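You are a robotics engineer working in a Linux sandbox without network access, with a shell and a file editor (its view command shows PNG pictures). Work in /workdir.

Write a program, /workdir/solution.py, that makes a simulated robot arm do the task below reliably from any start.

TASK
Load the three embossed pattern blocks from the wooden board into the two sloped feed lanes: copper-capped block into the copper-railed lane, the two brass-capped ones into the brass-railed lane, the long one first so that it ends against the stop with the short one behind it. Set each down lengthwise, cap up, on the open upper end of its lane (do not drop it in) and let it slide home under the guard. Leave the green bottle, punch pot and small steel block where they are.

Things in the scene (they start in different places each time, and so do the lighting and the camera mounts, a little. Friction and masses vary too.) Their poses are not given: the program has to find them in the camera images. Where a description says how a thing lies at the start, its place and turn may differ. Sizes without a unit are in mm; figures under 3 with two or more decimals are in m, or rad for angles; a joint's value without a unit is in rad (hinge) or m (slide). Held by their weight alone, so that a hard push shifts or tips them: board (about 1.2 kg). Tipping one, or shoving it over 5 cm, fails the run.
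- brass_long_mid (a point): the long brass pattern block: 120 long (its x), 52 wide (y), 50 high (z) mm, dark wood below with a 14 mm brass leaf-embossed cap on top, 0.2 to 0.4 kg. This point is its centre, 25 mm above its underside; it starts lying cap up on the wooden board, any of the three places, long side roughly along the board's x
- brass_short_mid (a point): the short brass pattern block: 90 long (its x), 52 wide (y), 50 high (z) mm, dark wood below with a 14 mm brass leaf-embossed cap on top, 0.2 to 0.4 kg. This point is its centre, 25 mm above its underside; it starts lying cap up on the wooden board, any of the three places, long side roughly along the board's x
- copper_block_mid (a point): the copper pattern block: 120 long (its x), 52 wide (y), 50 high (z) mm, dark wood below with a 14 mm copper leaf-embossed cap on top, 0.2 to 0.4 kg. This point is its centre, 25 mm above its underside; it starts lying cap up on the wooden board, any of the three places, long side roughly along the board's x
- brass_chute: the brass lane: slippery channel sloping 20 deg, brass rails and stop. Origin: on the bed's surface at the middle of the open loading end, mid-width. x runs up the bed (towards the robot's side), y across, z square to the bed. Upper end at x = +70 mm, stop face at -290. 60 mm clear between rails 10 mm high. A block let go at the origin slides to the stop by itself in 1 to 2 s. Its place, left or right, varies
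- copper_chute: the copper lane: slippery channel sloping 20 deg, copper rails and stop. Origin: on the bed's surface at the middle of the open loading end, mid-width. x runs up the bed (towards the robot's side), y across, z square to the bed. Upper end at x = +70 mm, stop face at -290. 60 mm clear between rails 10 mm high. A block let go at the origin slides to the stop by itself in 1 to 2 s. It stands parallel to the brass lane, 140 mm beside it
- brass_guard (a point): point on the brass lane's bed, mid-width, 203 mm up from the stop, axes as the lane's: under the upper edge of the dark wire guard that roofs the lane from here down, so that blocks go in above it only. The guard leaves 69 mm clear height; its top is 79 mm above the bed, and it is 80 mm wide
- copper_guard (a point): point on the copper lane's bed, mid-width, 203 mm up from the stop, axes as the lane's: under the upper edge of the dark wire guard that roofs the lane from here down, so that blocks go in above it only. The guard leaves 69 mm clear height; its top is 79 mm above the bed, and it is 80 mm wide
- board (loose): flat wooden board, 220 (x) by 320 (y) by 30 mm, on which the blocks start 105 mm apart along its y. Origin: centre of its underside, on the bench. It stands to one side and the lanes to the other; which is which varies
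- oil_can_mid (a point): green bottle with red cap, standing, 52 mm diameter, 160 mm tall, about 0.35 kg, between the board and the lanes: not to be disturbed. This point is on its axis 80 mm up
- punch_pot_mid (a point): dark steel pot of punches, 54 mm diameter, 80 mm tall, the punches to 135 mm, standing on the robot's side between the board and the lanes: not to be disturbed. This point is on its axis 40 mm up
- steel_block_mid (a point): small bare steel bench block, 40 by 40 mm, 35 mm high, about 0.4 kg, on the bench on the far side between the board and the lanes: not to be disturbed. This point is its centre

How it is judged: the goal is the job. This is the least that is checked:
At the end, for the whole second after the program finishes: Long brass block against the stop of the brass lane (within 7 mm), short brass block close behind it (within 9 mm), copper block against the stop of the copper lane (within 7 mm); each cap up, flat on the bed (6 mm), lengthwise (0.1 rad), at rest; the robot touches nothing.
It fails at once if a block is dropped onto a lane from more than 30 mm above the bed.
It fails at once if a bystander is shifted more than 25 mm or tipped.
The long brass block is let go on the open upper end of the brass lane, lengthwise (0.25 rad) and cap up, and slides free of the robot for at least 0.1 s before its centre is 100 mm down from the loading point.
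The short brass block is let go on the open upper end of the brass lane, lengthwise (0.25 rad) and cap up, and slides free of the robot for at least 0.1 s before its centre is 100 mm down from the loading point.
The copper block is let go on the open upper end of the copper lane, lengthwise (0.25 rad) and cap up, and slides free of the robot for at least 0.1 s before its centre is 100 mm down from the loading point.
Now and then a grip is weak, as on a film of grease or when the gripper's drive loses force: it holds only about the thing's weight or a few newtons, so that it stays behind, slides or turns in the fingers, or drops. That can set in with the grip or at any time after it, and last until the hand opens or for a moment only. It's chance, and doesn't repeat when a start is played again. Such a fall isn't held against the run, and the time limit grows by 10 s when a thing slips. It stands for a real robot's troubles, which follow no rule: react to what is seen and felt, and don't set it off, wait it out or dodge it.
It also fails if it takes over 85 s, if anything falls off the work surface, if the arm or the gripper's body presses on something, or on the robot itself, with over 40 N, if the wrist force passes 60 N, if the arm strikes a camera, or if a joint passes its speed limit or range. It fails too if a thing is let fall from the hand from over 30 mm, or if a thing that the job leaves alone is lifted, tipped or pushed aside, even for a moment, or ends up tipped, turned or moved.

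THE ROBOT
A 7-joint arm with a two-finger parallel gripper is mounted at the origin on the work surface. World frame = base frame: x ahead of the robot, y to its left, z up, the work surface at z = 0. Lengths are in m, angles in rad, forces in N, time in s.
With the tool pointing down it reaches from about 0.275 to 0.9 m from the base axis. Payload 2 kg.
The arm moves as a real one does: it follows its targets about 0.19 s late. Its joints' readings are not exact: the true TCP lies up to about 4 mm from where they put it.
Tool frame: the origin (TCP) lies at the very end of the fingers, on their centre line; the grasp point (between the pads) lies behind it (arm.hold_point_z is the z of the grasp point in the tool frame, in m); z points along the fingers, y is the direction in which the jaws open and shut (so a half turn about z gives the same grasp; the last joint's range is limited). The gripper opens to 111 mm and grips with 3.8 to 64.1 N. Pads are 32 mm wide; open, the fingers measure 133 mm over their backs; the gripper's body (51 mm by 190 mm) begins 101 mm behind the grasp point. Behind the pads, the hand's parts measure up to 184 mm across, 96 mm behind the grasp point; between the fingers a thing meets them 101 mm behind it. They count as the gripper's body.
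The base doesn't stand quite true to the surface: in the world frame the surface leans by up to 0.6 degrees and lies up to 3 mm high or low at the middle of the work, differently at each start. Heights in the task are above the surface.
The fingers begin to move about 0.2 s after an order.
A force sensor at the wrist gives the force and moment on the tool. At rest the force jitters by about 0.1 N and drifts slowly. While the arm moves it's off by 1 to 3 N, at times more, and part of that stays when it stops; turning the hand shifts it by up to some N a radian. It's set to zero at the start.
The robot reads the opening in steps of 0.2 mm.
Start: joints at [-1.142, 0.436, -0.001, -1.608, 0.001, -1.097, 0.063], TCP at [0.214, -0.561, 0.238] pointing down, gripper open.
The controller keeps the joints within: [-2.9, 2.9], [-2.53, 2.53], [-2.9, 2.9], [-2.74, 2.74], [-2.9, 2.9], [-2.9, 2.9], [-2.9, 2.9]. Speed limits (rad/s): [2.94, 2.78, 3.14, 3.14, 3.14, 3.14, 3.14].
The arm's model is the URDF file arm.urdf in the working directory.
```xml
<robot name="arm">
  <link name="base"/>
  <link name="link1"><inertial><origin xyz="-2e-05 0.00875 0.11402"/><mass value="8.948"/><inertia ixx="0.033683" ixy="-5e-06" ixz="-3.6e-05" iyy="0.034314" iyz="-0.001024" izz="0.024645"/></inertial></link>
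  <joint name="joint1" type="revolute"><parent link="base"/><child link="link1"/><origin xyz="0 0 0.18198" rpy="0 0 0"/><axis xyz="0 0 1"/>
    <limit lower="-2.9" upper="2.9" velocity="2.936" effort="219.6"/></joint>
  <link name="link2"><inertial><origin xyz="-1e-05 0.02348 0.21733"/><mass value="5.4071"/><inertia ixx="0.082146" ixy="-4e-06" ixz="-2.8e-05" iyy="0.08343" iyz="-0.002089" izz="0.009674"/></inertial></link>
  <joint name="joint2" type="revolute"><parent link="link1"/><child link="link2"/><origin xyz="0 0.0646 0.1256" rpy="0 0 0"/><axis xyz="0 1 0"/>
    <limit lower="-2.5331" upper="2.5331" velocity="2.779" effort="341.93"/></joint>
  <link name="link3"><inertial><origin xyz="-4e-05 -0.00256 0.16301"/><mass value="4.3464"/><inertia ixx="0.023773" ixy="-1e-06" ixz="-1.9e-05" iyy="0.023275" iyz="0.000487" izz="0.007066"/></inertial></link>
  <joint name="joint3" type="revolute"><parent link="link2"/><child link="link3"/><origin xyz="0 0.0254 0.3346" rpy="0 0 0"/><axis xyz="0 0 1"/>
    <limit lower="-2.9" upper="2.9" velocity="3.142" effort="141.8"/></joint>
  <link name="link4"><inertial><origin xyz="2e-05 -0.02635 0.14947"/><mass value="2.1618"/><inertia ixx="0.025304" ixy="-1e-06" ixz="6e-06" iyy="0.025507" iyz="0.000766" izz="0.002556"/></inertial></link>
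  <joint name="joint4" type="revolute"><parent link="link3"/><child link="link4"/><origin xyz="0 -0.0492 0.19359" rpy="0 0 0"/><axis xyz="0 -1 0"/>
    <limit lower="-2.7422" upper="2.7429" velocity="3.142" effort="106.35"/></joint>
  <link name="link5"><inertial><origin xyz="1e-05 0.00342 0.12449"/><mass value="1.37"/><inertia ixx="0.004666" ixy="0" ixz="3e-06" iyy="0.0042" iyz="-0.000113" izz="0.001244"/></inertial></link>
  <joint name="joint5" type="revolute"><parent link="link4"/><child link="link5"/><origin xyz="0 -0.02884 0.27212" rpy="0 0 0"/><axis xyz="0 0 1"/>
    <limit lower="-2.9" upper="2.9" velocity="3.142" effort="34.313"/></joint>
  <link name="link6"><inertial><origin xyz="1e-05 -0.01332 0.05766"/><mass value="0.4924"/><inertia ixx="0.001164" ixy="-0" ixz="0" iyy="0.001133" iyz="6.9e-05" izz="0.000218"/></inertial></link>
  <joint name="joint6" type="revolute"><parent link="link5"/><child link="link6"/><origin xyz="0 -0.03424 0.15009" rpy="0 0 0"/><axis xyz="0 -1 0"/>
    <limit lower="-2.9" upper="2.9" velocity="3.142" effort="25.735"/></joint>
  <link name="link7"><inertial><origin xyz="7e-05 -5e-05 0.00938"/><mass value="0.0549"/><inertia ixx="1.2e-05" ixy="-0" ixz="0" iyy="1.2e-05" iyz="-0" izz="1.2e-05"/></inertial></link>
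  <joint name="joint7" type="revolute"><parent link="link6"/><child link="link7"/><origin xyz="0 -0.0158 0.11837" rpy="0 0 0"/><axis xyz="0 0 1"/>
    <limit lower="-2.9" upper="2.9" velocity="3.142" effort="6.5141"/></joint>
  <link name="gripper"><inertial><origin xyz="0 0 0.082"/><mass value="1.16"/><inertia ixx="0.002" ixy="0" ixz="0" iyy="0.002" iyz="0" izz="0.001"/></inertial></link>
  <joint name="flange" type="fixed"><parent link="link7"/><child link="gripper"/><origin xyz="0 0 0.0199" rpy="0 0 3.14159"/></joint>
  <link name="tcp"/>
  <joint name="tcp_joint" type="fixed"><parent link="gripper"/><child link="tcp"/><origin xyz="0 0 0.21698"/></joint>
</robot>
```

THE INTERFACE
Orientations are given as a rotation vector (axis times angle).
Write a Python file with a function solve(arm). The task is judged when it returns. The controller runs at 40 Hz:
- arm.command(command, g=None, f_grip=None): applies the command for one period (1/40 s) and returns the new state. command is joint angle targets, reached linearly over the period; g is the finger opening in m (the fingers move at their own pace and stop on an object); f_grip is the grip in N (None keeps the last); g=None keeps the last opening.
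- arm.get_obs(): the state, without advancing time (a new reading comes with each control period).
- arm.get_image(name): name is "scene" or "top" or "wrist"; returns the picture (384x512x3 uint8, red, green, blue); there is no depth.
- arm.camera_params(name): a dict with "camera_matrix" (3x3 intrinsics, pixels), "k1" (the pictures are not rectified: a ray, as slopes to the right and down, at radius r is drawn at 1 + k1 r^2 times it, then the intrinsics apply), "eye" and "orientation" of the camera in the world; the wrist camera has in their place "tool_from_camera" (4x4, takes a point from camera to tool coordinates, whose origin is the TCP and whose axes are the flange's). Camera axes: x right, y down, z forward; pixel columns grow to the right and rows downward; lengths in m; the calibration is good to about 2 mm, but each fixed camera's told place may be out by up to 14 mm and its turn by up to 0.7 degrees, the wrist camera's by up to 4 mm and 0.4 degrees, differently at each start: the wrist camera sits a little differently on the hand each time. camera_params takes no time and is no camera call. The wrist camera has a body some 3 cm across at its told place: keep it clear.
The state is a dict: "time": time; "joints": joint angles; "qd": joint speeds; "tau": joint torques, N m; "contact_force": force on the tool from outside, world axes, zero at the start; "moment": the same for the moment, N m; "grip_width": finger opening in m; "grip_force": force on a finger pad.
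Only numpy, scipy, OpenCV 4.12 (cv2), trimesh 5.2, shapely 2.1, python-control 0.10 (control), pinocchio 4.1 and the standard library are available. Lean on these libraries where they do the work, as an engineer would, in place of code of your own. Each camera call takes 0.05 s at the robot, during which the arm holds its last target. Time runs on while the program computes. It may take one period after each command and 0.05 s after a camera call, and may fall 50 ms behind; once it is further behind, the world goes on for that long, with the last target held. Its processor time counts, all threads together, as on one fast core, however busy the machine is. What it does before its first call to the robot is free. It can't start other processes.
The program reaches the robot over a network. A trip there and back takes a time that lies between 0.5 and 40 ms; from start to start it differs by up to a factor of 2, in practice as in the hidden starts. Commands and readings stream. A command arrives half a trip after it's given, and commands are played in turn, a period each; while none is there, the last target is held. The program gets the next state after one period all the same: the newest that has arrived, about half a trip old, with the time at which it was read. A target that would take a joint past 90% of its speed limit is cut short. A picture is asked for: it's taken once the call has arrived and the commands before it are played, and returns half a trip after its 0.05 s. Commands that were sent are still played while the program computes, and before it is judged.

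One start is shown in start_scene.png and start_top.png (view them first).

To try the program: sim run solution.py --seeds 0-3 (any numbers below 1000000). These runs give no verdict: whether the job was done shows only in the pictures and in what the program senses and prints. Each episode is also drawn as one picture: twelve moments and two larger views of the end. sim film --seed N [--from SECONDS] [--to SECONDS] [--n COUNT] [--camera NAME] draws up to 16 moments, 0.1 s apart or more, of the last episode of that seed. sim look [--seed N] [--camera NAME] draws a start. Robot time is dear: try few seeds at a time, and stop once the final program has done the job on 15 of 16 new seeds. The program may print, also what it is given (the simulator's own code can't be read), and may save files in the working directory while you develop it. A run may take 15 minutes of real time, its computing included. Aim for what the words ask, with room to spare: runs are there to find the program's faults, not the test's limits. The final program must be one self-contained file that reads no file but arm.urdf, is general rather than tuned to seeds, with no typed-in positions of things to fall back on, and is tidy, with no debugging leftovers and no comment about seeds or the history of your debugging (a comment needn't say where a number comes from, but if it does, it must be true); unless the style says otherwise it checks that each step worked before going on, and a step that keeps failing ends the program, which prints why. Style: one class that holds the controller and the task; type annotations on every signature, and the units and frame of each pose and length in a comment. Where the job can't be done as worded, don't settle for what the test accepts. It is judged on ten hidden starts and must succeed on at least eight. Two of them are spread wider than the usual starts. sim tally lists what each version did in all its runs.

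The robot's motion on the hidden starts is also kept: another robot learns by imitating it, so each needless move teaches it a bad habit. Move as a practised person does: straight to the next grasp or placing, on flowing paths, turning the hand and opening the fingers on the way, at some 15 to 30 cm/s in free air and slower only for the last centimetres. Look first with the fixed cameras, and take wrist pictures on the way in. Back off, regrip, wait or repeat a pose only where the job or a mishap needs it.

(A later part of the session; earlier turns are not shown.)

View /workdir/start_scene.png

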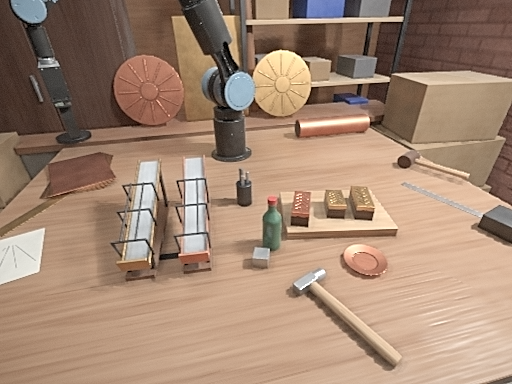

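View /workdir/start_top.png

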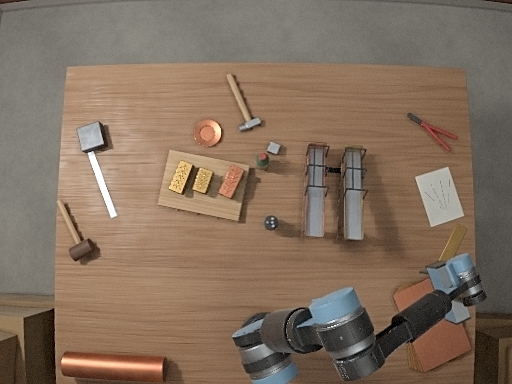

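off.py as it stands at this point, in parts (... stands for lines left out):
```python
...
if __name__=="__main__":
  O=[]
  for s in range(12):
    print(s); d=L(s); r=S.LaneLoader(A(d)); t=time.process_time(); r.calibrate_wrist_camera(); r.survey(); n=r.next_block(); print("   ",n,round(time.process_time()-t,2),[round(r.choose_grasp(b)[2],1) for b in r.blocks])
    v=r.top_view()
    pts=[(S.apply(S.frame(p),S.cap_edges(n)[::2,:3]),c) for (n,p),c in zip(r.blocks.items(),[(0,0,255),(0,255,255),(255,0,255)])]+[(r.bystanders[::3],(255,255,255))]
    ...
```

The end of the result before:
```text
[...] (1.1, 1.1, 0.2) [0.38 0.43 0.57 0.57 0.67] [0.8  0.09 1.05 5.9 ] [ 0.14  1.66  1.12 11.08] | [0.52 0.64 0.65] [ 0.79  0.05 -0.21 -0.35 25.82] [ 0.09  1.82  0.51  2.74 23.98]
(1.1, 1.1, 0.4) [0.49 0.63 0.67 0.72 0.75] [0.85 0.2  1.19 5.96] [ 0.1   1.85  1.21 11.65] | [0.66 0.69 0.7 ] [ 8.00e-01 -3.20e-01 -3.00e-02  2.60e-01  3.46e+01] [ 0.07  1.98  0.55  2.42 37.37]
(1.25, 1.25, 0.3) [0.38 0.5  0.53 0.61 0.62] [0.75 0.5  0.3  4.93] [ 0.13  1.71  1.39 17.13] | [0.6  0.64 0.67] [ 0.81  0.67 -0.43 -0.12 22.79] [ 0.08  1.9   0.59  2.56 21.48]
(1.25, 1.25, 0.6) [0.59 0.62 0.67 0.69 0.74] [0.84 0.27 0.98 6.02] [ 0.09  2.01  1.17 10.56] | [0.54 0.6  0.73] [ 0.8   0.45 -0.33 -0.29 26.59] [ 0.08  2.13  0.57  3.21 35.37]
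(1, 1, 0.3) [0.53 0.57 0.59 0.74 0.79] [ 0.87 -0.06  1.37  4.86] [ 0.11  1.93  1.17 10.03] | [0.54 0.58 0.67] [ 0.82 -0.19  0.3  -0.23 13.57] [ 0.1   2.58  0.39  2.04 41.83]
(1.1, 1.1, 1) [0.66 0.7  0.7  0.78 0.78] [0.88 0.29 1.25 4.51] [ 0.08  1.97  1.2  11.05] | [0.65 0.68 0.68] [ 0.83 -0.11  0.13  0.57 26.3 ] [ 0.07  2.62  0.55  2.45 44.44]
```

```bash
cd /workdir; python3 - <<'E'
s=open("solution.py").read()
head=s[:s.index("class LaneLoader")]
head=head.replace('''GRIP = 30.0  # N
TOUCH = 3.0  # N
FORCE_LIMIT = 25.0  # N
''','''GRIP, HARD_GRIP = 30.0, 60.0  # N
FORCE_LIMIT = 30.0  # N on the wrist at which any move is broken off
MISHAPS = 4  # with one block, before giving up
''')
a=head.index("def match_rectangles"); b=head.index("def edge(")
head=head[:a]+'''def match_rectangles(view: View, material: str, area: Sequence[float], height: float, cell: float,
                     size: Sequence[float], yaws: Sequence[float],
                     offsets: Sequence[float] = (0.0,)) -> tuple[Array, float]:
    """Best pose (world) of level rectangles of a material that lie side by side at `offsets` (m).

    They are `size` m long and wide, `height` m up and centred within `area` (world x and y limits).
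    The score is the mean tint inside them less that in a band around them.
    """
    band = 0.014
    reach = int((np.hypot(size[0] / 2, size[1] / 2 + max(offsets)) + band) / cell) + 1
    points = plan_points(area + reach * cell * np.array([-1, 1, -1, 1]), height, cell)
    tint = tints(view, points)[material]
    x, y = np.mgrid[-reach:reach + 1, -reach:reach + 1] * cell
    best = (np.zeros(6), -np.inf)
    for yaw in yaws:
        along, across = x * np.cos(yaw) + y * np.sin(yaw), y * np.cos(yaw) - x * np.sin(yaw)
        outside = np.min([np.maximum(abs(along) - size[0] / 2, abs(across - offset) - size[1] / 2)
                          for offset in offsets], axis=0)
        inner = np.clip(0.5 - outside / cell, 0, 1)
        ring = np.clip(0.5 - (outside - band) / cell, 0, 1) - inner
        kernel = (inner / inner.sum() - ring / ring.sum()).astype(np.float32)
        _, score, _, (column, row) = cv2.minMaxLoc(cv2.matchTemplate(tint, kernel, cv2.TM_CCORR))
        if score > best[1]:
            best = (np.r_[points[row + reach, column + reach], yaw, 0.0, 0.0], score)
    return best


def match_cap(view: View, name: str, near: Array, reach: float, yaws: Sequence[float]) -> tuple[Array, float]:
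    """Best pose (world) and score of a cap-up block within `reach` m of a pose, at that pose's height."""
    pose, score = match_rectangles(view, BLOCKS[name][0], around(near, reach), near[2] + BLOCK_HEIGHT / 2,
                                   0.003 if reach < 0.1 else 0.005, block_size(name)[:2], yaws)
    pose[2] = near[2]
    return pose, score


'''+head[b:]
a=head.index("def cap_contrast"); b=head.index("def fit_lanes")
head=head[:a]+'''def fit_cap(view: View, name: str, parent: Array, guess: Array, spread: Sequence[float], brightness: float,
            reaches: Sequence[int]) -> tuple[Array, float]:
    """Refine a block's pose in a parent frame (world) on its cap's outline.

    The outline is a step up in the metal's colour plus, with the weight `brightness`, any step in brightness.
    """
    metal = np.array([0.0, 1.0, -1.2] if BLOCKS[name][0] == "brass" else [1.0, -1.15, 0.0], np.float32)
    return fit_edges(view, cap_edges(name), lambda pose: view.from_world @ parent @ frame(pose), guess,
                     np.array(spread), lambda slope: slope @ metal + brightness * np.abs(slope[..., 1]), reaches)


'''+head[b:]
head=head.replace("(0, -side, 0), 24),\n        edge((side * x, 0.004 - y, z), (side * x, y - 0.004, z), (-side, 0, 0), 14))])","(0, -side, 0), 24, 0.2),\n        edge((side * x, 0.004 - y, z), (side * x, y - 0.004, z), (-side, 0, 0), 14, 0.2))])")
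head=head.replace('''           "dark": dark}
''','''           "dark steel": np.minimum(-(redness + yellowness + 0.1) / 0.25, 0.5 + dark)}
''')
body='''class LaneLoader:
    """Finds the blocks and the lanes, and loads the blocks one by one.

    A mishap that may be put right raises InterruptedError; one that ends the job raises RuntimeError.
    """

    def __init__(self, arm: Any) -> None:
        self.arm = arm
        self.model = pin.buildModelFromUrdf("arm.urdf")
        self.data = self.model.createData()
        self.tcp = self.model.getFrameId("tcp")
        self.cameras = {name: arm.camera_params(name) for name in ("top", "wrist")}
        self.hand_from_camera = HAND_FROM_TOOL @ self.cameras["wrist"]["tool_from_camera"]

        self.state = arm.get_obs()
        self.history = deque([self.state], maxlen=40)
        self.joints = np.array(self.state["joints"])  # rad, the last joint target
        self.opening = self.state["grip_width"]  # m, the ordered finger opening
        self.grip = GRIP  # N, the ordered grip
        self.clock = 0.0  # s of motion played
        self.goal = pose_of(self.hand_at(self.joints))  # world pose of the hand once all moves are done
        self.moves: list[tuple[float, float, float, Array]] = []  # start, duration, ramp (s), change of pose
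        self.set_off = 0.0  # clock time from which the hand may travel sideways
        self.guarded = True  # whether a large force or a lost block interrupts the motion

        self.blocks: dict[str, Array] = {}  # world poses of the blocks not yet seen to be home
        self.spots: dict[str, Array] = {}  # world poses of the blocks at the start
        self.lanes = np.zeros(6)  # world pose of the lanes
        self.lanes_from_top = np.zeros(6)  # the same as the top camera has it
        self.lanes_seen = False  # whether the wrist camera has refined self.lanes
        self.lane_y: dict[str, float] = {}  # m, each metal's lane along the lanes' y
        self.free = {"brass": LANE_STOP, "copper": LANE_STOP}  # m, lanes' x at which each bare bed ends
        self.bystanders = np.zeros((0, 3))  # m, world points on the bottle and the pot
        self.registered = False  # whether the top camera's offset has been taken out
        self.held: str | None = None
        self.in_hand = np.zeros(6)  # pose of the held block in the hand frame
        self.sliding: str | None = None  # the block that has been let go but not yet seen to be home

    # ------------------------------------------------------------ controller

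    def hand_at(self, joints: Array) -> Array:
        """The hand's frame in the world."""
        pin.framesForwardKinematics(self.model, self.data, joints)
        return self.data.oMf[self.tcp].homogeneous @ HAND_FROM_TOOL

    def hand(self) -> Array:
        """The hand's pose (world) by the last reading."""
        pose = pose_of(self.hand_at(self.state["joints"]))
        pose[3] -= 2 * np.pi * np.round((pose[3] - self.goal[3]) / (2 * np.pi))
        return pose

    def solve_joints(self, pose: Array) -> Array:
        """The next joint target towards a hand pose (world), with the elbow kept upright."""
        goal, joints = frame(pose), self.joints.copy()
        for _ in range(3):
            now = self.hand_at(joints)
            error = np.r_[goal[:3, 3] - now[:3, 3], pin.log3(goal[:3, :3] @ now[:3, :3].T), -joints[2]]
            jacobian = np.vstack([pin.computeFrameJacobian(self.model, self.data, joints, self.tcp,
                                                           pin.LOCAL_WORLD_ALIGNED), np.eye(7)[2]])
            joints += np.linalg.solve(jacobian.T @ jacobian + 1e-4 * np.eye(7), jacobian.T @ error)
        if np.linalg.norm(error[:3]) > 0.01 or np.any(np.abs(joints) > self.model.upperPositionLimit - 0.03):
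            raise RuntimeError(f"the hand cannot reach {pose.round(3)}")
        step = joints - self.joints
        return self.joints + step / max(np.abs(step / self.model.velocityLimit).max() / (0.8 * PERIOD), 1.0)

    def move(self, goal: Array, speed: float = SPEED, ramp: float = RAMP, start: float = 0.0) -> float:
        """Add a straight move to a hand pose (world), from now or a later clock time.

        Moves that overlap in time add up, which rounds the corners. Returns the clock time at which
        this one begins to slow down.
        """
        change = goal - self.goal
        cruise = max(np.linalg.norm(change[:3]) / speed, np.abs(change[3:]).max() / TURN_RATE, ramp)
        start = max(start, self.clock)
        self.moves.append((start, cruise + ramp, ramp, change))
        self.goal = goal.copy()
        return start + cruise

    def rise(self, height: float, ramp: float = RAMP) -> float:
        """Add a move straight up to at least a world z (m). Returns when it begins to slow down."""
        return self.move(np.r_[self.goal[:2], max(height, self.goal[2]), self.goal[3:]], ramp=ramp)

    def target(self, clock: float) -> Array:
        """The hand pose (world) that is due at a clock time."""
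        return self.goal - sum((1 - progress(clock - start, duration, ramp)) * change
                               for start, duration, ramp, change in self.moves)

    def tick(self, step: float = PERIOD) -> None:
        """Play one control period, which advances the moves by `step` s, and watch for mishaps."""
        self.clock += step
        self.moves = [move for move in self.moves if self.clock < move[0] + move[1]]
        self.joints = self.solve_joints(self.target(self.clock))
        self.state = self.arm.command(self.joints, g=self.opening, f_grip=self.grip)
        self.history.append(self.state)
        if self.held and self.weak_grip():
            self.grip = HARD_GRIP
        if self.guarded and np.linalg.norm(self.state["contact_force"]) > FORCE_LIMIT:
            self.halt()
            raise InterruptedError("the hand met something")
        if self.guarded and self.held and not self.holding():
            raise InterruptedError("it slipped out of the hand")

    def play(self, until: float | None = None) -> None:
        """Play up to a clock time, or until all moves are done."""
        while self.moves if until is None else self.clock < until:
            self.tick()

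    def play_until(self, done: Callable[[], bool], timeout: float) -> bool:
        """Play until a condition holds, for at most `timeout` s. Returns whether it came to hold."""
        end = self.clock + timeout
        while self.clock < end and not done():
            self.tick()
        return done()

    def halt(self) -> None:
        """Drop all moves and hold the hand where it is."""
        self.goal, self.moves = self.hand(), []

    def brake(self) -> None:
        """Drop all moves and come smoothly to rest."""
        ramp, now = 0.3, self.target(self.clock)
        change = (self.target(self.clock + PERIOD) - now) / PERIOD * ramp
        self.goal, self.moves = now + change / 2, [(self.clock - ramp, 2 * ramp, ramp, change)]

    def holding(self) -> bool:
        """Whether the fingers stand a block's width apart."""
        return abs(self.state["grip_width"] - BLOCK_WIDTH) < 0.006

    def weak_grip(self) -> bool:
        """Whether the pads press well short of the usual grip."""
        return self.state["grip_force"] < 0.7 * GRIP

    def touching(self, normal: Array) -> bool:
        """Whether the force along a direction (world) has just risen by more than the sensor's noise,
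        which grows with the hand's speed."""
        pushes = [state["contact_force"] @ normal for state in list(self.history)[-16:]]
        speed = np.linalg.norm((self.target(self.clock + PERIOD) - self.target(self.clock))[:3]) / PERIOD
        return np.mean(pushes[-2:]) - np.mean(pushes[:10]) > 2.5 + 35 * speed

    def open_hand(self, opening: float) -> None:
        """Let go: open the fingers to `opening` m, and wait until they are off the block."""
        self.held, self.opening, self.grip = None, opening, GRIP
        if not self.play_until(lambda: self.state["grip_width"] > BLOCK_WIDTH + 0.004, 1.5):
            raise RuntimeError("the fingers do not open")

    # ------------------------------------------------------------ looking

    def top_view(self) -> View:
        """A picture from the top camera."""
        camera = self.cameras["top"]
        mount = pin.SE3(pin.exp3(np.asarray(camera["orientation"])), np.asarray(camera["eye"]))
        return make_view(self.arm.get_image("top"), camera, mount.homogeneous)

    def wrist_view(self) -> View:
        """A picture from the wrist camera. `hand` is the hand's frame (world) when it was taken, and
        `past_body` is like `clear` without the fingers."""
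        image = self.arm.get_image("wrist")
        self.state = self.arm.get_obs()
        self.history.append(self.state)
        times = [state["time"] for state in self.history]
        joints = np.array([np.interp(self.state["time"] - PICTURE_AGE, times, track)
                           for track in np.transpose([state["joints"] for state in self.history])])
        hand = self.hand_at(joints)
        view = make_view(image, self.cameras["wrist"], hand @ self.hand_from_camera)
        body_row = pixels(view, apply(view.from_world @ hand, np.array([0.021, 0.0, FINGER[2]])))[1]
        view.clear[int(body_row):] = 0
        view.hand, view.past_body = hand, view.clear.copy()
        for centre, size in hand_boxes(self.state["grip_width"])[:2]:
            hide(view, apply(hand, centre + corners(size + 0.003)))
        return view

    def glance(self, moment: float, take: Callable[[], View]) -> View:
        """Take a picture at a clock time without breaking stride: the target stands still during the
        call, so it runs ahead by half that time before it and catches up after it."""
        self.play(moment - 2 * PERIOD)
        self.tick(PERIOD + 0.03)
        view = take()
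        self.tick(PERIOD + 0.03)
        return view

    def calibrate_wrist_camera(self) -> None:
        """Find how the wrist camera sits on the hand from the fingers' outline."""
        told = self.hand_from_camera
        view = make_view(self.arm.get_image("wrist"), self.cameras["wrist"], told)
        error, agreement = fit_edges(
            view, hand_edges(self.state["grip_width"]), lambda pose: np.linalg.inv(told @ frame(pose)),
            np.zeros(6), np.repeat([0.002, 0.004], 3), lambda slope: -slope[..., 0], (12, 5, 2))
        NOTE("calib", error, agreement)
        if agreement > 0.6:
            self.hand_from_camera = told @ frame(error)

    def survey(self) -> None:
        """Find the lanes, the blocks and the tall bystanders with the top camera."""
        view = self.top_view()
        self.find_lanes(view)
        self.find_blocks(view)
        self.find_bystanders(view)

    def find_lanes(self, view: View) -> None:
        """Find the pair of grey beds, and tell the lanes apart by their rails and stops."""
        middle, sides = (LANE_TOP + LANE_STOP) / 2, (-LANE_SPACING / 2, LANE_SPACING / 2)
        pose, score = match_rectangles(
            view, "grey", SEARCH_AREA, STAND_HEIGHT - middle * np.sin(SLOPE), 0.009,
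            ((LANE_STOP - LANE_TOP) * np.cos(SLOPE), LANE_WIDTH), np.radians(np.arange(-48, 49, 4)), sides)
        pose = pose_of(frame(pose) @ shifted(pitch=SLOPE) @ shifted(x=-middle))
        pose, agreement = fit_lanes(view, pose, np.array([0.02, 0.01, 1e-4, 0.06, 1e-4, 1e-4]),
                                    (LANE_STOP, LANE_STOP), (6, 4, 2))
        if score < 0.3 or agreement < 0.3:
            raise RuntimeError("the lanes were not found")
        self.lanes, self.lanes_from_top = pose, pose.copy()
        hues = []
        for y in sides:
            rails = lattice(np.linspace(LANE_TOP, LANE_STOP, 40), y + np.array([-0.032, 0.032]), [RAIL_HEIGHT])
            stop = lattice(LANE_STOP + np.array([-0.004, 0.002]), y + np.linspace(-0.03, 0.03, 40), [0.02])
            metal = np.stack([rails.reshape(-1, 3), stop.reshape(-1, 3)])
            hues.append(tints(view, apply(frame(pose), metal))["hue"].mean())
        self.lane_y = {"brass": sides[np.argmax(hues)], "copper": sides[np.argmin(hues)]}
        NOTE("lanes", pose, score, agreement, hues)

    def find_blocks(self, view: View) -> None:
        """Find the two brass caps, tell the long one from the short one, and find the copper cap beside them."""
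        yaws, nudges = np.radians(np.arange(-90, 90, 12)), np.radians(np.arange(-9, 10, 3))
        rest, spots = View(**{**vars(view), "clear": view.clear.copy()}), []
        for _ in range(2):
            area = around(spots[0], 0.3) if spots else SEARCH_AREA
            spot, _ = match_rectangles(rest, "brass", area, BOARD_HEIGHT + BLOCK_HEIGHT, 0.007,
                                       (0.105, BLOCK_WIDTH), yaws)
            hide(rest, apply(frame(spot), corners((0.14, 0.07, 0.0))))
            spots.append(spot - [0, 0, BLOCK_HEIGHT / 2, 0, 0, 0])
        pairings = [{name: match_cap(view, name, spot, 0.02, spot[3] + nudges)
                     for name, spot in zip(("long brass", "short brass"), order)} for order in (spots, spots[::-1])]
        NOTE("pairings", [sum(score for _, score in pairing.values()) for pairing in pairings])
        matches = max(pairings, key=lambda pairing: sum(score for _, score in pairing.values()))
        spot, _ = match_cap(view, "copper", np.mean(spots, axis=0), 0.22, yaws)
        matches["copper"] = match_cap(view, "copper", spot, 0.01, spot[3] + nudges)
        for name, (pose, score) in matches.items():
            NOTE(name, pose, score)
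            if score < 0.25:
                raise RuntimeError(f"the {name} block was not found")
            self.blocks[name] = pose

    def find_bystanders(self, view: View) -> None:
        """Find the bottle and the pot, between the board and the lanes, and outline them with points."""
        middle = (self.lanes[1] + np.mean([pose[1] for pose in self.blocks.values()])) / 2
        area = (*SEARCH_AREA[:2], middle - 0.25, middle + 0.25)
        points = plan_points(area, BOTTLE_HEIGHT, 0.004)
        tint = tints(view, points)
        rating = cv2.blur(tint["red"], (5, 5)) * cv2.blur(tint["green"], (19, 19))
        bottle = points[np.unravel_index(rating.argmax(), rating.shape)] * [1, 1, 0]

        hide(view, apply(frame(self.lanes), lattice((LANE_TOP - 0.01, LANE_STOP), (-0.115, 0.115), (0.0, 0.05))))
        pot = match_rectangles(view, "dark steel", area, POT_HEIGHT, 0.004, (0.05, 0.05), (0.0,))[0][:3] * [1, 1, 0]
        NOTE("bystanders", bottle, pot)

        turn = np.linspace(0, 2 * np.pi, 16, endpoint=False)
        circle = np.c_[np.cos(turn), np.sin(turn), np.zeros(len(turn))]
        rings = [(bottle, 0.014, BOTTLE_HEIGHT), (bottle, 0.018, 0.130), (pot, 0.020, 0.135), (pot, 0.020, 0.105)]
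        rings += [(bottle, 0.026, z) for z in (0.03, 0.07, 0.11)] + [(pot, 0.027, z) for z in (0.04, POT_HEIGHT)]
        self.bystanders = np.vstack([axis + radius * circle + [0, 0, z] for axis, radius, z in rings])

    def see_block(self, name: str, view: View) -> bool:
        """Refine a lying block's pose in a wrist picture. Returns whether it was seen."""
        pose = self.blocks[name]
        if not self.registered:
            pose, _ = match_cap(view, name, pose, 0.042, (pose[3],))
        pose, agreement = fit_cap(view, name, np.eye(4), pose, (0.006, 0.006, 0.0005, 0.06, 0.002, 0.002),
                                  0.7, (9, 4, 2))
        NOTE("see " + name, pose, agreement, pose - self.blocks[name])
        if agreement < 0.5:
            return False
        if not self.registered:
            offset = np.r_[(pose - self.blocks[name])[:2], 0.0]
            for other in (self.lanes, *self.blocks.values()):
                other[:3] += offset
            self.bystanders += offset
            self.registered = True
        self.blocks[name] = pose
        return True

    def see_load(self, view: View) -> bool:
        """Check how the block sits in the hand, and mark it as being in the way. Returns whether it has shifted."""
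        pose, agreement = fit_cap(View(**{**vars(view), "clear": view.past_body}), self.held, view.hand, self.in_hand,
                                  (0.01, 0.001, 0.01, 0.005, 0.2, 0.002), 0.1, (16, 7, 3, 2))
        NOTE("load", pose, agreement, pose - self.in_hand)
        if agreement < 0.4 or abs(pose[4]) > 0.6:
            raise InterruptedError("it turned in the hand")
        moved = bool(np.any(np.abs(pose - self.in_hand)[[0, 2, 4]] > (0.01, 0.01, 0.09)))
        if moved:
            self.in_hand = pose * [1, 0, 1, 0, 1, 0]
        hide(view, apply(view.hand @ frame(pose), corners(block_size(self.held) + 0.004)))
        return moved

    def see_lanes(self, view: View) -> bool:
        """Refine the lanes' pose in a wrist picture. Returns whether they were seen."""
        free = [self.free[metal] for metal in sorted(self.lane_y, key=self.lane_y.get)]
        doubt = (0.004, 0.003, 0.002, 0.01) if self.lanes_seen else (0.02, 0.02, 0.006, 0.03)
        pose, agreement = fit_lanes(view, self.lanes, np.r_[doubt, 0.005, 0.005], free,
                                    (10, 3) if self.lanes_seen else (22, 8, 3))
        NOTE("see lanes", pose, agreement, pose - self.lanes)
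        if agreement < 0.35:
            return False
        self.lanes, self.lanes_seen = np.r_[pose[:4], SLOPE, 0.0], True
        return True

    def see_home(self, name: str, view: View, lanes: Array) -> bool:
        """Whether a block has slid all the way down its lane, given the lanes' pose (world) for this camera."""
        metal, length = BLOCKS[name]
        home = self.free[metal] - length
        xs = np.arange(home - 0.06, home + 0.05, 0.002)
        points = lattice(xs, self.lane_y[metal] + np.linspace(-0.02, 0.02, 11), [BLOCK_HEIGHT])[:, :, 0]
        cap = tints(view, apply(frame(lanes), points))[metal + " hue"].mean(1)
        rear = xs[np.cumsum(cap - cap.mean()).argmin()]  # the step that splits the profile best
        step = cap[xs > rear].mean() - cap[xs <= rear].mean()
        NOTE("home " + name, float(rear - home), float(step))
        return abs(rear - home) < 0.015 and step > 0.2

    def see_lost_block(self, name: str, view: View, near: Array) -> bool:
        """Search a wrist picture for a block that lies cap up around a point (m, world). Returns whether it does."""
        for other, pose in self.blocks.items():
            if other != name:
                hide(view, apply(frame(pose), corners(block_size(other))))
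        for metal, y in self.lane_y.items():
            loaded = lattice((self.free[metal], LANE_STOP), (y - 0.03, y + 0.03), (0.0, BLOCK_HEIGHT))
            hide(view, apply(frame(self.lanes), loaded))
        level = self.spots[name][2]  # m, world z of a block's centre on the board
        guesses = []  # a pose, the doubt in its height (m) and tilt (rad), and a penalty for being unlikely
        for z in (level, level - BOARD_HEIGHT, STAND_HEIGHT + BLOCK_HEIGHT / 2):
            pose, score = match_cap(view, name, np.r_[near[:2], z], 0.17, np.radians(np.arange(-90, 90, 10)))
            NOTE("guess", pose, score)
            if score > 0.2:
                guesses += [(pose, 0.02, 0.3, 0.15)] + [(pose, 0.001, 0.003, 0.0)] * (z <= level)
        rated = []
        for pose, height, tilt, penalty in guesses:
            pose, agreement = fit_cap(view, name, np.eye(4), pose, (0.01, 0.01, height, 0.1, tilt, tilt),
                                      0.4, (10, 6, 3, 2))
            NOTE("fit", pose, agreement)
            rated.append((agreement - penalty, pose))
        rating, pose = max(rated, key=lambda entry: entry[0], default=(0.0, None))
        if rating > 0.45:
            self.blocks[name] = pose
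        return rating > 0.45

    # ------------------------------------------------------------ planning

    def obstacles(self, name: str) -> Array:
        """Points (m, world) on everything the hand must keep off while it takes a block."""
        points = [self.bystanders]
        points += [apply(frame(pose), cap_edges(other)[:, :3]) for other, pose in self.blocks.items()
                   if other not in (name, self.sliding)]
        for y in self.lane_y.values():
            sides = y + np.array([-0.5, 0.5]) * GUARD_WIDTH
            rails = lattice(np.linspace(LANE_TOP, LANE_STOP, 25), sides, [RAIL_HEIGHT])
            guard = lattice(np.linspace(GUARD_START, LANE_STOP, 15), sides, [GUARD_HEIGHT])
            points += [apply(frame(self.lanes), part.reshape(-1, 3)) for part in (rails, guard)]
        return np.vstack(points)

    def choose_grasp(self, name: str) -> tuple[Array, Array, float, float]:
        """The best grasp across a block: the hand's pose (world), the block's pose in the hand, the
        opening (m) and a cost. It is upright and central unless that comes too near to something."""
        block = frame(self.blocks[name])
        if np.cos(self.blocks[name][3] - self.lanes[3]) < -0.1:
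            block = block @ frame([0, 0, 0, np.pi, 0, 0])
            self.blocks[name] = pose_of(block)
        nearby = apply(np.linalg.inv(block), self.obstacles(name))
        nearby = np.vstack([nearby[np.linalg.norm(nearby[:, :2], axis=1) < 0.17], np.ones(3)])
        nearby[:, 1] = -np.abs(nearby[:, 1])  # the hand is symmetric, so one finger stands for both
        options = product((0.0, -0.17, 0.17, -0.35, 0.35), (0.0, -0.01, 0.01, -0.02, 0.02), (0.0, 0.008),
                          (0.080, 0.072, 0.065))
        best = (np.eye(4), 0.0, np.inf)
        for pitch, x, lift, opening in options:
            cost = 8 * abs(pitch) + 150 * (abs(x) + lift + 0.080 - opening)
            if cost >= best[2]:
                continue
            height = TIP_HEIGHT + lift + FINGER[0] / 2 * np.sin(abs(pitch)) - BLOCK_HEIGHT / 2
            grasp = shifted(x=x + self.arm.hold_point_z * np.sin(pitch), z=height, pitch=pitch)
            local = apply(np.linalg.inv(grasp), nearby)
            finger, _, body = ((np.abs(local - centre) - size / 2).max(1).min() for centre, size in hand_boxes(opening))
            cost += 1000 * (max(0.006 - finger, 0.0) + max(0.015 - body, 0.0))
            if cost < best[2]:
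                best = (grasp, opening, cost)
        return pose_of(block @ best[0]), pose_of(np.linalg.inv(best[0])), best[1], best[2]

    def next_block(self) -> str:
        """Of the blocks whose turn it may be, the one that is easiest to take."""
        waiting = [name for name in self.blocks if name != self.sliding]
        ready = [name for name in waiting if name != "short brass" or "long brass" not in waiting]
        return min(ready, key=lambda name: self.choose_grasp(name)[3]
                   + 5 * np.linalg.norm(self.blocks[name][:2] - self.goal[:2]))

    def above(self, block: Array, height: float) -> Array:
        """The hand pose (world) that holds its block `height` m above a block frame (world)."""
        return pose_of(block @ shifted(z=height) @ np.linalg.inv(frame(self.in_hand)))

    def loading_point(self, name: str) -> Array:
        """The frame (world) of a block set down on the upper end of its lane."""
        return frame(self.lanes) @ shifted(y=self.lane_y[BLOCKS[name][0]], z=BLOCK_HEIGHT / 2)

    # ------------------------------------------------------------ the job

    def pick(self, name: str) -> None:
        """Travel to a block, looking on the way in, and close the hand on it."""
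        aim, _, self.opening, cost = self.choose_grasp(name)
        NOTE("grasp", name, aim, _, self.opening, cost)
        overhead = np.linalg.norm(aim[:2] - self.goal[:2]) < 0.02 and abs(aim[3] - self.goal[3]) < 0.2
        if overhead:
            arrive = self.clock + 0.1
            self.move(np.r_[aim[:2], self.goal[2], aim[3:]], ramp=0.25)
        else:
            if self.goal[2] < TRAVEL_HEIGHT:
                self.set_off = self.rise(TRAVEL_HEIGHT, 0.35)
            arrive = self.move(np.r_[aim[:2], max(TRAVEL_HEIGHT, aim[2] + 0.09), aim[3:]], start=self.set_off)
        down = self.move(aim, speed=0.2, start=arrive)
        seen = overhead
        for moment in () if overhead else (arrive + 0.15, arrive + 0.6):
            seen |= self.see_block(name, self.glance(moment, self.wrist_view))
            aim, _, self.opening, cost = self.choose_grasp(name)
            self.move(aim, ramp=0.25)
        if not seen:
            raise InterruptedError("it is not where it was")
        self.spots.setdefault(name, self.blocks[name])
        if self.sliding:
            self.confirm_home(self.glance(down + 0.3, self.top_view), self.lanes_from_top)
            if self.sliding:
                raise InterruptedError("it was not seen to slide home")
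        self.play()
        self.opening = 0.0
        self.play_until(lambda: not self.weak_grip(), 0.8)
        NOTE("gripped", self.state["grip_width"], self.state["grip_force"])
        if self.weak_grip() or not self.holding():
            raise InterruptedError("the grasp failed")
        self.held, self.in_hand = name, pose_of(np.linalg.inv(frame(aim)) @ frame(self.blocks[name]))

    def carry(self) -> None:
        """Lift the held block and bring it down to just above its lane, looking on the way in."""
        name = self.held
        lifted = self.rise(CARRY_HEIGHT)
        arrive = self.move(self.above(self.loading_point(name), 0.09), start=lifted)
        low = self.move(self.above(self.loading_point(name), 0.018), speed=0.12, start=arrive)
        if self.play_until(self.weak_grip, lifted - self.clock - 2 * PERIOD):
            raise InterruptedError("the grip is weak")
        if self.see_load(self.glance(lifted, self.wrist_view)):
            raise InterruptedError("it slid in the hand")
        seen = False
        for moment in (arrive + 0.05, arrive + 0.58):
            view = self.glance(moment, self.wrist_view)
            self.see_load(view)
            seen |= self.see_lanes(view)
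            self.move(self.above(self.loading_point(name), 0.018), ramp=0.25)
        if not seen:
            raise InterruptedError("its lane was not seen")
        self.set_off = low + 0.28

    def set_down(self, block: Array, start: float = 0.0) -> float:
        """Lower the held block onto a block frame (world) until it touches. Returns how far above it (m) that was."""
        self.move(self.above(block, -0.009), speed=0.022, ramp=0.2, start=start)
        self.play_until(lambda: self.touching(block[:3, 2]) or not self.moves, 6.0)
        self.halt()
        return (self.goal - self.above(block, 0.0))[:3] @ block[:3, 2]

    def load(self) -> None:
        """Set the held block on the bed between the rails, and let it go."""
        name = self.held
        for _ in range(3):
            height = self.set_down(self.loading_point(name), self.set_off)
            NOTE("touch", height)
            if height < 0.007:
                break
            view = self.wrist_view()
            self.see_load(view)
            self.see_lanes(view)
            miss = pose_of(np.linalg.inv(self.loading_point(name)) @ view.hand @ frame(self.in_hand))
            NOTE("high", miss)
            if abs(miss[1]) + abs(miss[3]) * BLOCKS[name][1] / 2 < 0.003 and miss[2] < 0.014:
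                break
            self.move(self.above(self.loading_point(name), 0.018), ramp=0.3)
            self.play()
        else:
            raise InterruptedError("it does not go between the rails")
        self.open_hand(0.078)
        self.sliding, self.blocks[name] = name, pose_of(self.loading_point(name))
        self.set_off = self.rise(TRAVEL_HEIGHT, 0.35)

    def confirm_home(self, view: View, lanes: Array) -> None:
        """Tick the sliding block off if a picture shows it home, given the lanes' pose (world) for this camera."""
        if self.see_home(self.sliding, view, lanes):
            metal, length = BLOCKS[self.sliding]
            self.free[metal] -= length
            del self.blocks[self.sliding]
            self.sliding = None

    def watch_slide(self) -> None:
        """Level the hand above the lane and watch the sliding block until it is home, for up to 2.5 s."""
        spot = self.loading_point(self.sliding)[:2, 3]
        self.move(np.r_[spot, TRAVEL_HEIGHT + 0.03, self.lanes[3], 0.0, 0.0], ramp=0.35, start=self.set_off - 0.2)
        self.play()
        end = self.clock + 2.5
        while self.sliding and self.clock < end:
            self.play(self.clock + 0.25)
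            self.confirm_home(self.wrist_view(), self.lanes)

    def put_back(self) -> None:
        """Set the held block back on its spot on the board, so that it can be taken afresh."""
        name = self.held
        spot = frame(self.spots[name])
        if np.linalg.norm(self.goal[:2] - spot[:2, 3]) > 0.03:
            lifted = self.rise(CARRY_HEIGHT + 0.04)
            arrive = self.move(np.r_[self.above(spot, 0.0)[:2], self.goal[2], self.above(spot, 0.0)[3:]], start=lifted)
            self.play(arrive + 0.2)
        low = self.clock
        if self.goal[2] > self.above(spot, 0.04)[2]:
            low = self.move(self.above(spot, 0.04), speed=0.2, ramp=0.35)
        low = self.move(self.above(spot, 0.004), speed=0.05, ramp=0.2, start=low)
        self.set_down(spot, low)
        self.blocks[name] = self.spots[name]

    def recover(self, name: str) -> None:
        """After a mishap: put down what is held, then find where the block has got to."""
        self.brake()
        if self.held and self.holding():
            try:
                self.put_back()
            except InterruptedError:
                self.brake()
        here = self.hand()
        near = here[:3] if self.held else self.blocks[name][:3]
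        over_lanes = abs(apply(np.linalg.inv(frame(self.lanes)), near)[1]) < LANE_SPACING
        self.guarded = False
        self.open_hand(0.1 if self.state["grip_width"] < 0.04 else 0.078)
        self.set_off = self.rise(TRAVEL_HEIGHT if over_lanes else min(here[2] + 0.1, CARRY_HEIGHT), 0.35)
        self.play(self.set_off)
        self.guarded = True
        if over_lanes:
            self.sliding = name
            self.watch_slide()
            if not self.sliding:
                return
            self.sliding = None
        self.play()
        for back in (0.0, 0.06):
            if back:
                heading = np.array([np.cos(self.goal[3]), np.sin(self.goal[3])])
                self.set_off = self.rise(CARRY_HEIGHT + 0.05, 0.35)
                self.move(np.r_[near[:2] - back * heading, self.goal[2:4], 0.0, 0.0], start=self.set_off)
                self.play()
            self.play(self.clock + 0.2)
            if self.see_lost_block(name, self.wrist_view(), near):
                return
        raise RuntimeError(f"the {name} block does not lie cap up where it can be taken")

    def run(self) -> None:
        """Do the whole job."""
        self.calibrate_wrist_camera()
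        self.survey()
        mishaps = dict.fromkeys(BLOCKS, 0)
        while self.blocks:
            name = self.sliding if list(self.blocks) == [self.sliding] else self.next_block()
            try:
                if name == self.sliding:
                    self.watch_slide()
                    if self.sliding:
                        raise InterruptedError("it was not seen to slide home")
                else:
                    self.pick(name)
                    self.carry()
                    self.load()
            except InterruptedError as mishap:
                name = self.sliding or name
                NOTE("MISHAP", name, mishap)
                mishaps[name] += 1
                if mishaps[name] > MISHAPS:
                    raise RuntimeError(f"too many mishaps with the {name} block, the last: {mishap}") from mishap
                self.recover(name)
        self.play(self.clock + 0.3)


def solve(arm: Any) -> None:
    """Load the lanes, or print why that could not be done."""
    try:
        LaneLoader(arm).run()
        print("All three blocks are home.")
    except (RuntimeError, InterruptedError) as reason:
        print(f"Stopped: {reason}")
'''
head=head.replace('''           "grey": -(''','''           "brass hue": (yellowness - 0.5 * redness + 0.06) / 0.2,
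           "copper hue": np.minimum(redness + 0.04, yellowness + 0.2) / 0.16,
           "grey": -(''')
head=head.replace("apply(view.from_world, points)).astype(np.int32))","apply(view.from_world, points.reshape(-1, 3))).astype(np.int32))")
open("solution.py","w").write(head+body)
E
sed -i 's/choose_grasp(b)\[2\]/choose_grasp(b)[3]/; s/^class A:/class A:\n    hold_point_z=-.0115/' off.py; sed -i 's/^class P:/class P:\n    hold_point_z=-.0115/' rep.py
python3 off.py | grep -vE "calib"; cat > z.py <<'E'
from rep import *
O=[]
for s in (2,3,5,6,7):
    p=P(s); lanes=[n for n in p.r["notes"] if n[1]=="see lanes"][-1][2]
    for k,la in((-2,lanes),(-1,p.L.lanes_from_top)):
        v=p.view(p.r["ims"][k][4]["time"]); O.append(p.get_image(0)); print(s,k)
        p.L.free={"brass":.17,"copper":.29}; p.L.see_home("short brass",v,la);p.L.see_home("copper",v,la)
        p.L.free={"brass":.29,"copper":.2}; p.L.see_home("long brass",v,la);p.L.see_home("copper",v,la)
cv2.imwrite("z2.png",grid(O,4)[...,::-1])
E
python3 z.py | paste - - - - -
```

View /workdir/z2.png

```text
0
   lanes [524.9, 163.7, 146.0, -186.1, 349.1, -0.0] 0.731 0.731 [92.5999984741211, -164.1999969482422]
   pairings [1168.3, 988.4]
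   long brass [484.0, -207.0, 55.0, 0.0, 0.0, 0.0] 0.615
   short brass [457.0, -322.0, 55.0, -209.4, 0.0, 0.0] 0.553
   copper [491.5, -103.0, 55.0, -104.7, 0.0, 0.0] 0.660
   bystanders [568.0, -9.5, 0.0] [396.0, 22.5, 0.0]
    long brass 0.23 [0.0, 0.0, 0.0]
1
   lanes [539.1, -239.5, 146.0, 171.2, 349.1, 0.0] 0.735 0.637 [-136.1999969482422, 29.700000762939453]
   pairings [974.5, 820.6]
   long brass [485.0, 21.0, 55.0, -52.4, 0.0, 0.0] 0.490
   short brass [537.0, 127.0, 55.0, -366.5, 0.0, 0.0] 0.485
   copper [538.5, 235.0, 55.0, 261.8, 0.0, 0.0] 0.762
   bystanders [732.0, -45.9, 0.0] [296.0, -69.9, 0.0]
    long brass 0.23 [0.0, 0.0, 0.0]
2
   lanes [488.1, 239.7, 146.0, -146.1, 349.1, 0.0] 0.749 0.750 [-152.60000610351562, 67.0999984741211]
   pairings [1088.2, 992.9]
   long brass [696.0, -131.0, 55.0, -471.2, 0.0, 0.0] 0.603
   short brass [597.0, -310.0, 55.0, 890.1, 0.0, 0.0] 0.485
   copper [653.5, -214.5, 55.0, -628.3, 0.0, 0.0] 0.714
   bystanders [616.0, 32.6, 0.0] [420.0, 0.6, 0.0]
    copper 0.22 [0.0, 0.0, 0.0]
3
   lanes [486.8, -255.5, 146.0, 24.6, 349.1, 0.0] 0.704 0.631 [52.400001525878906, -167.5]
   pairings [1088.7, 1287.8]
   long brass [566.0, 32.0, 55.0, -104.7, 0.0, 0.0] 0.624
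   short brass [558.0, 244.0, 55.0, -104.7, 0.0, 0.0] 0.664
   copper [546.0, 141.5, 55.0, -209.4, 0.0, 0.0] 0.655
   bystanders [728.0, -40.2, 0.0] [388.0, 11.8, 0.0]
    long brass 0.21 [0.0, 0.0, 0.0]
4
   lanes [515.8, 282.8, 146.0, -159.0, 349.1, -0.0] 0.701 0.731 [-140.0, 84.5999984741211]
   pairings [1068.9, 1217.0]
   long brass [468.0, -248.0, 55.0, 104.7, 0.0, 0.0] 0.629
   short brass [449.0, -35.0, 55.0, 0.0, 0.0, 0.0] 0.587
   copper [476.0, -122.0, 55.0, 52.4, 0.0, 0.0] 0.641
   bystanders [512.0, 99.9, 0.0] [276.0, -100.1, 0.0]
    long brass 0.21 [0.0, 0.0, 0.0]
5
   lanes [359.3, -290.3, 146.0, -80.4, 349.1, 0.0] 0.724 0.625 [125.5999984741211, -114.19999694824219]
   pairings [1203.4, 1404.3]
   long brass [527.0, 281.0, 55.0, 157.1, 0.0, 0.0] 0.664
   short brass [585.0, 181.0, 55.0, 733.0, 0.0, 0.0] 0.741
   copper [545.5, 381.0, 55.0, 0.0, 0.0, 0.0] 0.548
   bystanders [488.0, -2.6, 0.0] [404.0, 9.4, 0.0]
    long brass 0.21 [0.0, 0.0, 0.0]
6
   lanes [478.7, 306.4, 146.0, -47.2, 349.1, -0.0] 0.683 0.787 [-127.0999984741211, 53.29999923706055]
   pairings [1007.6, 1229.1]
   long brass [534.0, -326.0, 55.0, -52.4, 0.0, 0.0] 0.588
   short brass [572.0, -137.0, 55.0, 0.0, 0.0, 0.0] 0.641
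   copper [545.5, -236.5, 55.0, -366.5, 0.0, 0.0] 0.532
   bystanders [600.0, -9.4, 0.0] [408.0, 30.6, 0.0]
    long brass 0.21 [0.0, 0.0, 0.0]
7
   lanes [373.0, -280.7, 146.0, -93.8, 349.1, 0.0] 0.735 0.738 [153.8000030517578, -81.19999694824219]
   pairings [1106.8, 1298.9]
   long brass [535.0, 189.0, 55.0, 52.4, 0.0, 0.0] 0.625
   short brass [592.0, 276.0, 55.0, 52.4, 0.0, 0.0] 0.674
   copper [538.5, 74.0, 55.0, 261.8, 0.0, 0.0] 0.606
   bystanders [592.0, -48.5, 0.0] [432.0, -24.5, 0.0]
    copper 0.2 [0.0, 0.0, 0.0]
8
   lanes [453.0, 119.1, 146.0, 94.9, 349.1, -0.0] 0.747 0.856 [97.19999694824219, -164.0]
   pairings [1186.9, 1009.4]
   long brass [604.0, -305.0, 55.0, -209.4, 0.0, 0.0] 0.601
   short brass [531.0, -373.0, 55.0, -261.8, 0.0, 0.0] 0.586
   copper [621.0, -205.0, 55.0, -261.8, 0.0, 0.0] 0.702
   bystanders [544.0, -37.6, 0.0] [368.0, -61.6, 0.0]
    long brass 0.21 [0.0, np.float64(0.5), 0.0]
9
   lanes [525.7, -194.0, 146.0, 95.9, 349.1, 0.0] 0.763 0.562 [-100.5999984741211, 113.5999984741211]
   pairings [1349.7, 1157.9]
   long brass [541.0, 290.0, 55.0, 157.1, 0.0, 0.0] 0.671
   short brass [551.0, 169.0, 55.0, 209.4, 0.0, 0.0] 0.679
   copper [516.5, 387.0, 55.0, 523.6, 0.0, 0.0] 0.541
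   bystanders [472.0, -26.0, 0.0] [408.0, 22.0, 0.0]
    long brass 0.21 [0.0, 0.0, 0.0]
10
   lanes [490.9, 196.4, 146.0, -131.1, 349.1, -0.0] 0.675 0.662 [-116.4000015258789, 30.5]
   pairings [1131.4, 1052.0]
   long brass [481.0, -252.0, 55.0, 366.5, 0.0, 0.0] 0.592
   short brass [425.0, -156.0, 55.0, -1361.4, 0.0, 0.0] 0.540
   copper [414.0, -49.5, 55.0, 261.8, 0.0, 0.0] 0.642
   bystanders [596.0, -8.0, 0.0] [356.0, 64.0, 0.0]
    long brass 0.21 [0.0, 0.0, 0.0]
11
   lanes [474.4, 236.8, 146.0, -167.6, 349.1, -0.0] 0.779 0.725 [-178.89999389648438, 78.5]
   pairings [1307.3, 1094.1]
   long brass [537.0, -207.0, 55.0, -261.8, 0.0, 0.0] 0.665
   short brass [460.0, -398.0, 55.0, -418.9, 0.0, 0.0] 0.642
   copper [461.5, -270.0, 55.0, -314.2, 0.0, 0.0] 0.694
   bystanders [592.0, 26.6, 0.0] [396.0, -17.4, 0.0]
    long brass 0.21 [0.0, 0.0, 1.2]
2 -2	   home short brass -0.006 0.788	   home copper -0.032 0.279	   home long brass 0.048 nan	   home copper 0.048 nan
2 -1	   home short brass -0.010 0.835	   home copper -0.014 0.707	   home long brass -0.050 0.093	   home copper 0.036 0.016
3 -2	   home short brass -0.008 0.779	   home copper -0.030 0.192	   home long brass 0.048 nan	   home copper 0.026 0.029
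3 -1	   home short brass -0.060 0.000	   home copper -0.014 0.761	   home long brass 0.002 0.849	   home copper 0.020 0.058
5 -2	   home short brass -0.008 0.513	   home copper -0.032 0.312	   home long brass 0.048 nan	   home copper -0.060 0.000
5 -1	   home short brass -0.016 0.784	   home copper -0.014 0.640	   home long brass 0.028 0.033	   home copper 0.016 0.002
6 -2	   home short brass -0.004 0.550	   home copper -0.032 0.331	   home long brass 0.048 nan	   home copper -0.060 0.000
6 -1	   home short brass -0.010 0.706	   home copper -0.014 0.708	   home long brass 0.030 0.077	   home copper 0.030 0.019
7 -2	   home short brass -0.008 0.821	   home copper -0.032 0.200	   home long brass 0.048 nan	   home copper -0.052 0.042
7 -1	   home short brass 0.038 0.044	   home copper -0.012 0.765	   home long brass -0.020 0.787	   home copper 0.028 0.033
/workdir/solution.py:616: RuntimeWarning: Mean of empty slice.
  step = cap[xs > rear].mean() - cap[xs <= rear].mean()
numpy/_core/_methods.py:144: RuntimeWarning: invalid value encountered in divide
  ret = ret.dtype.type(ret / rcount)
```

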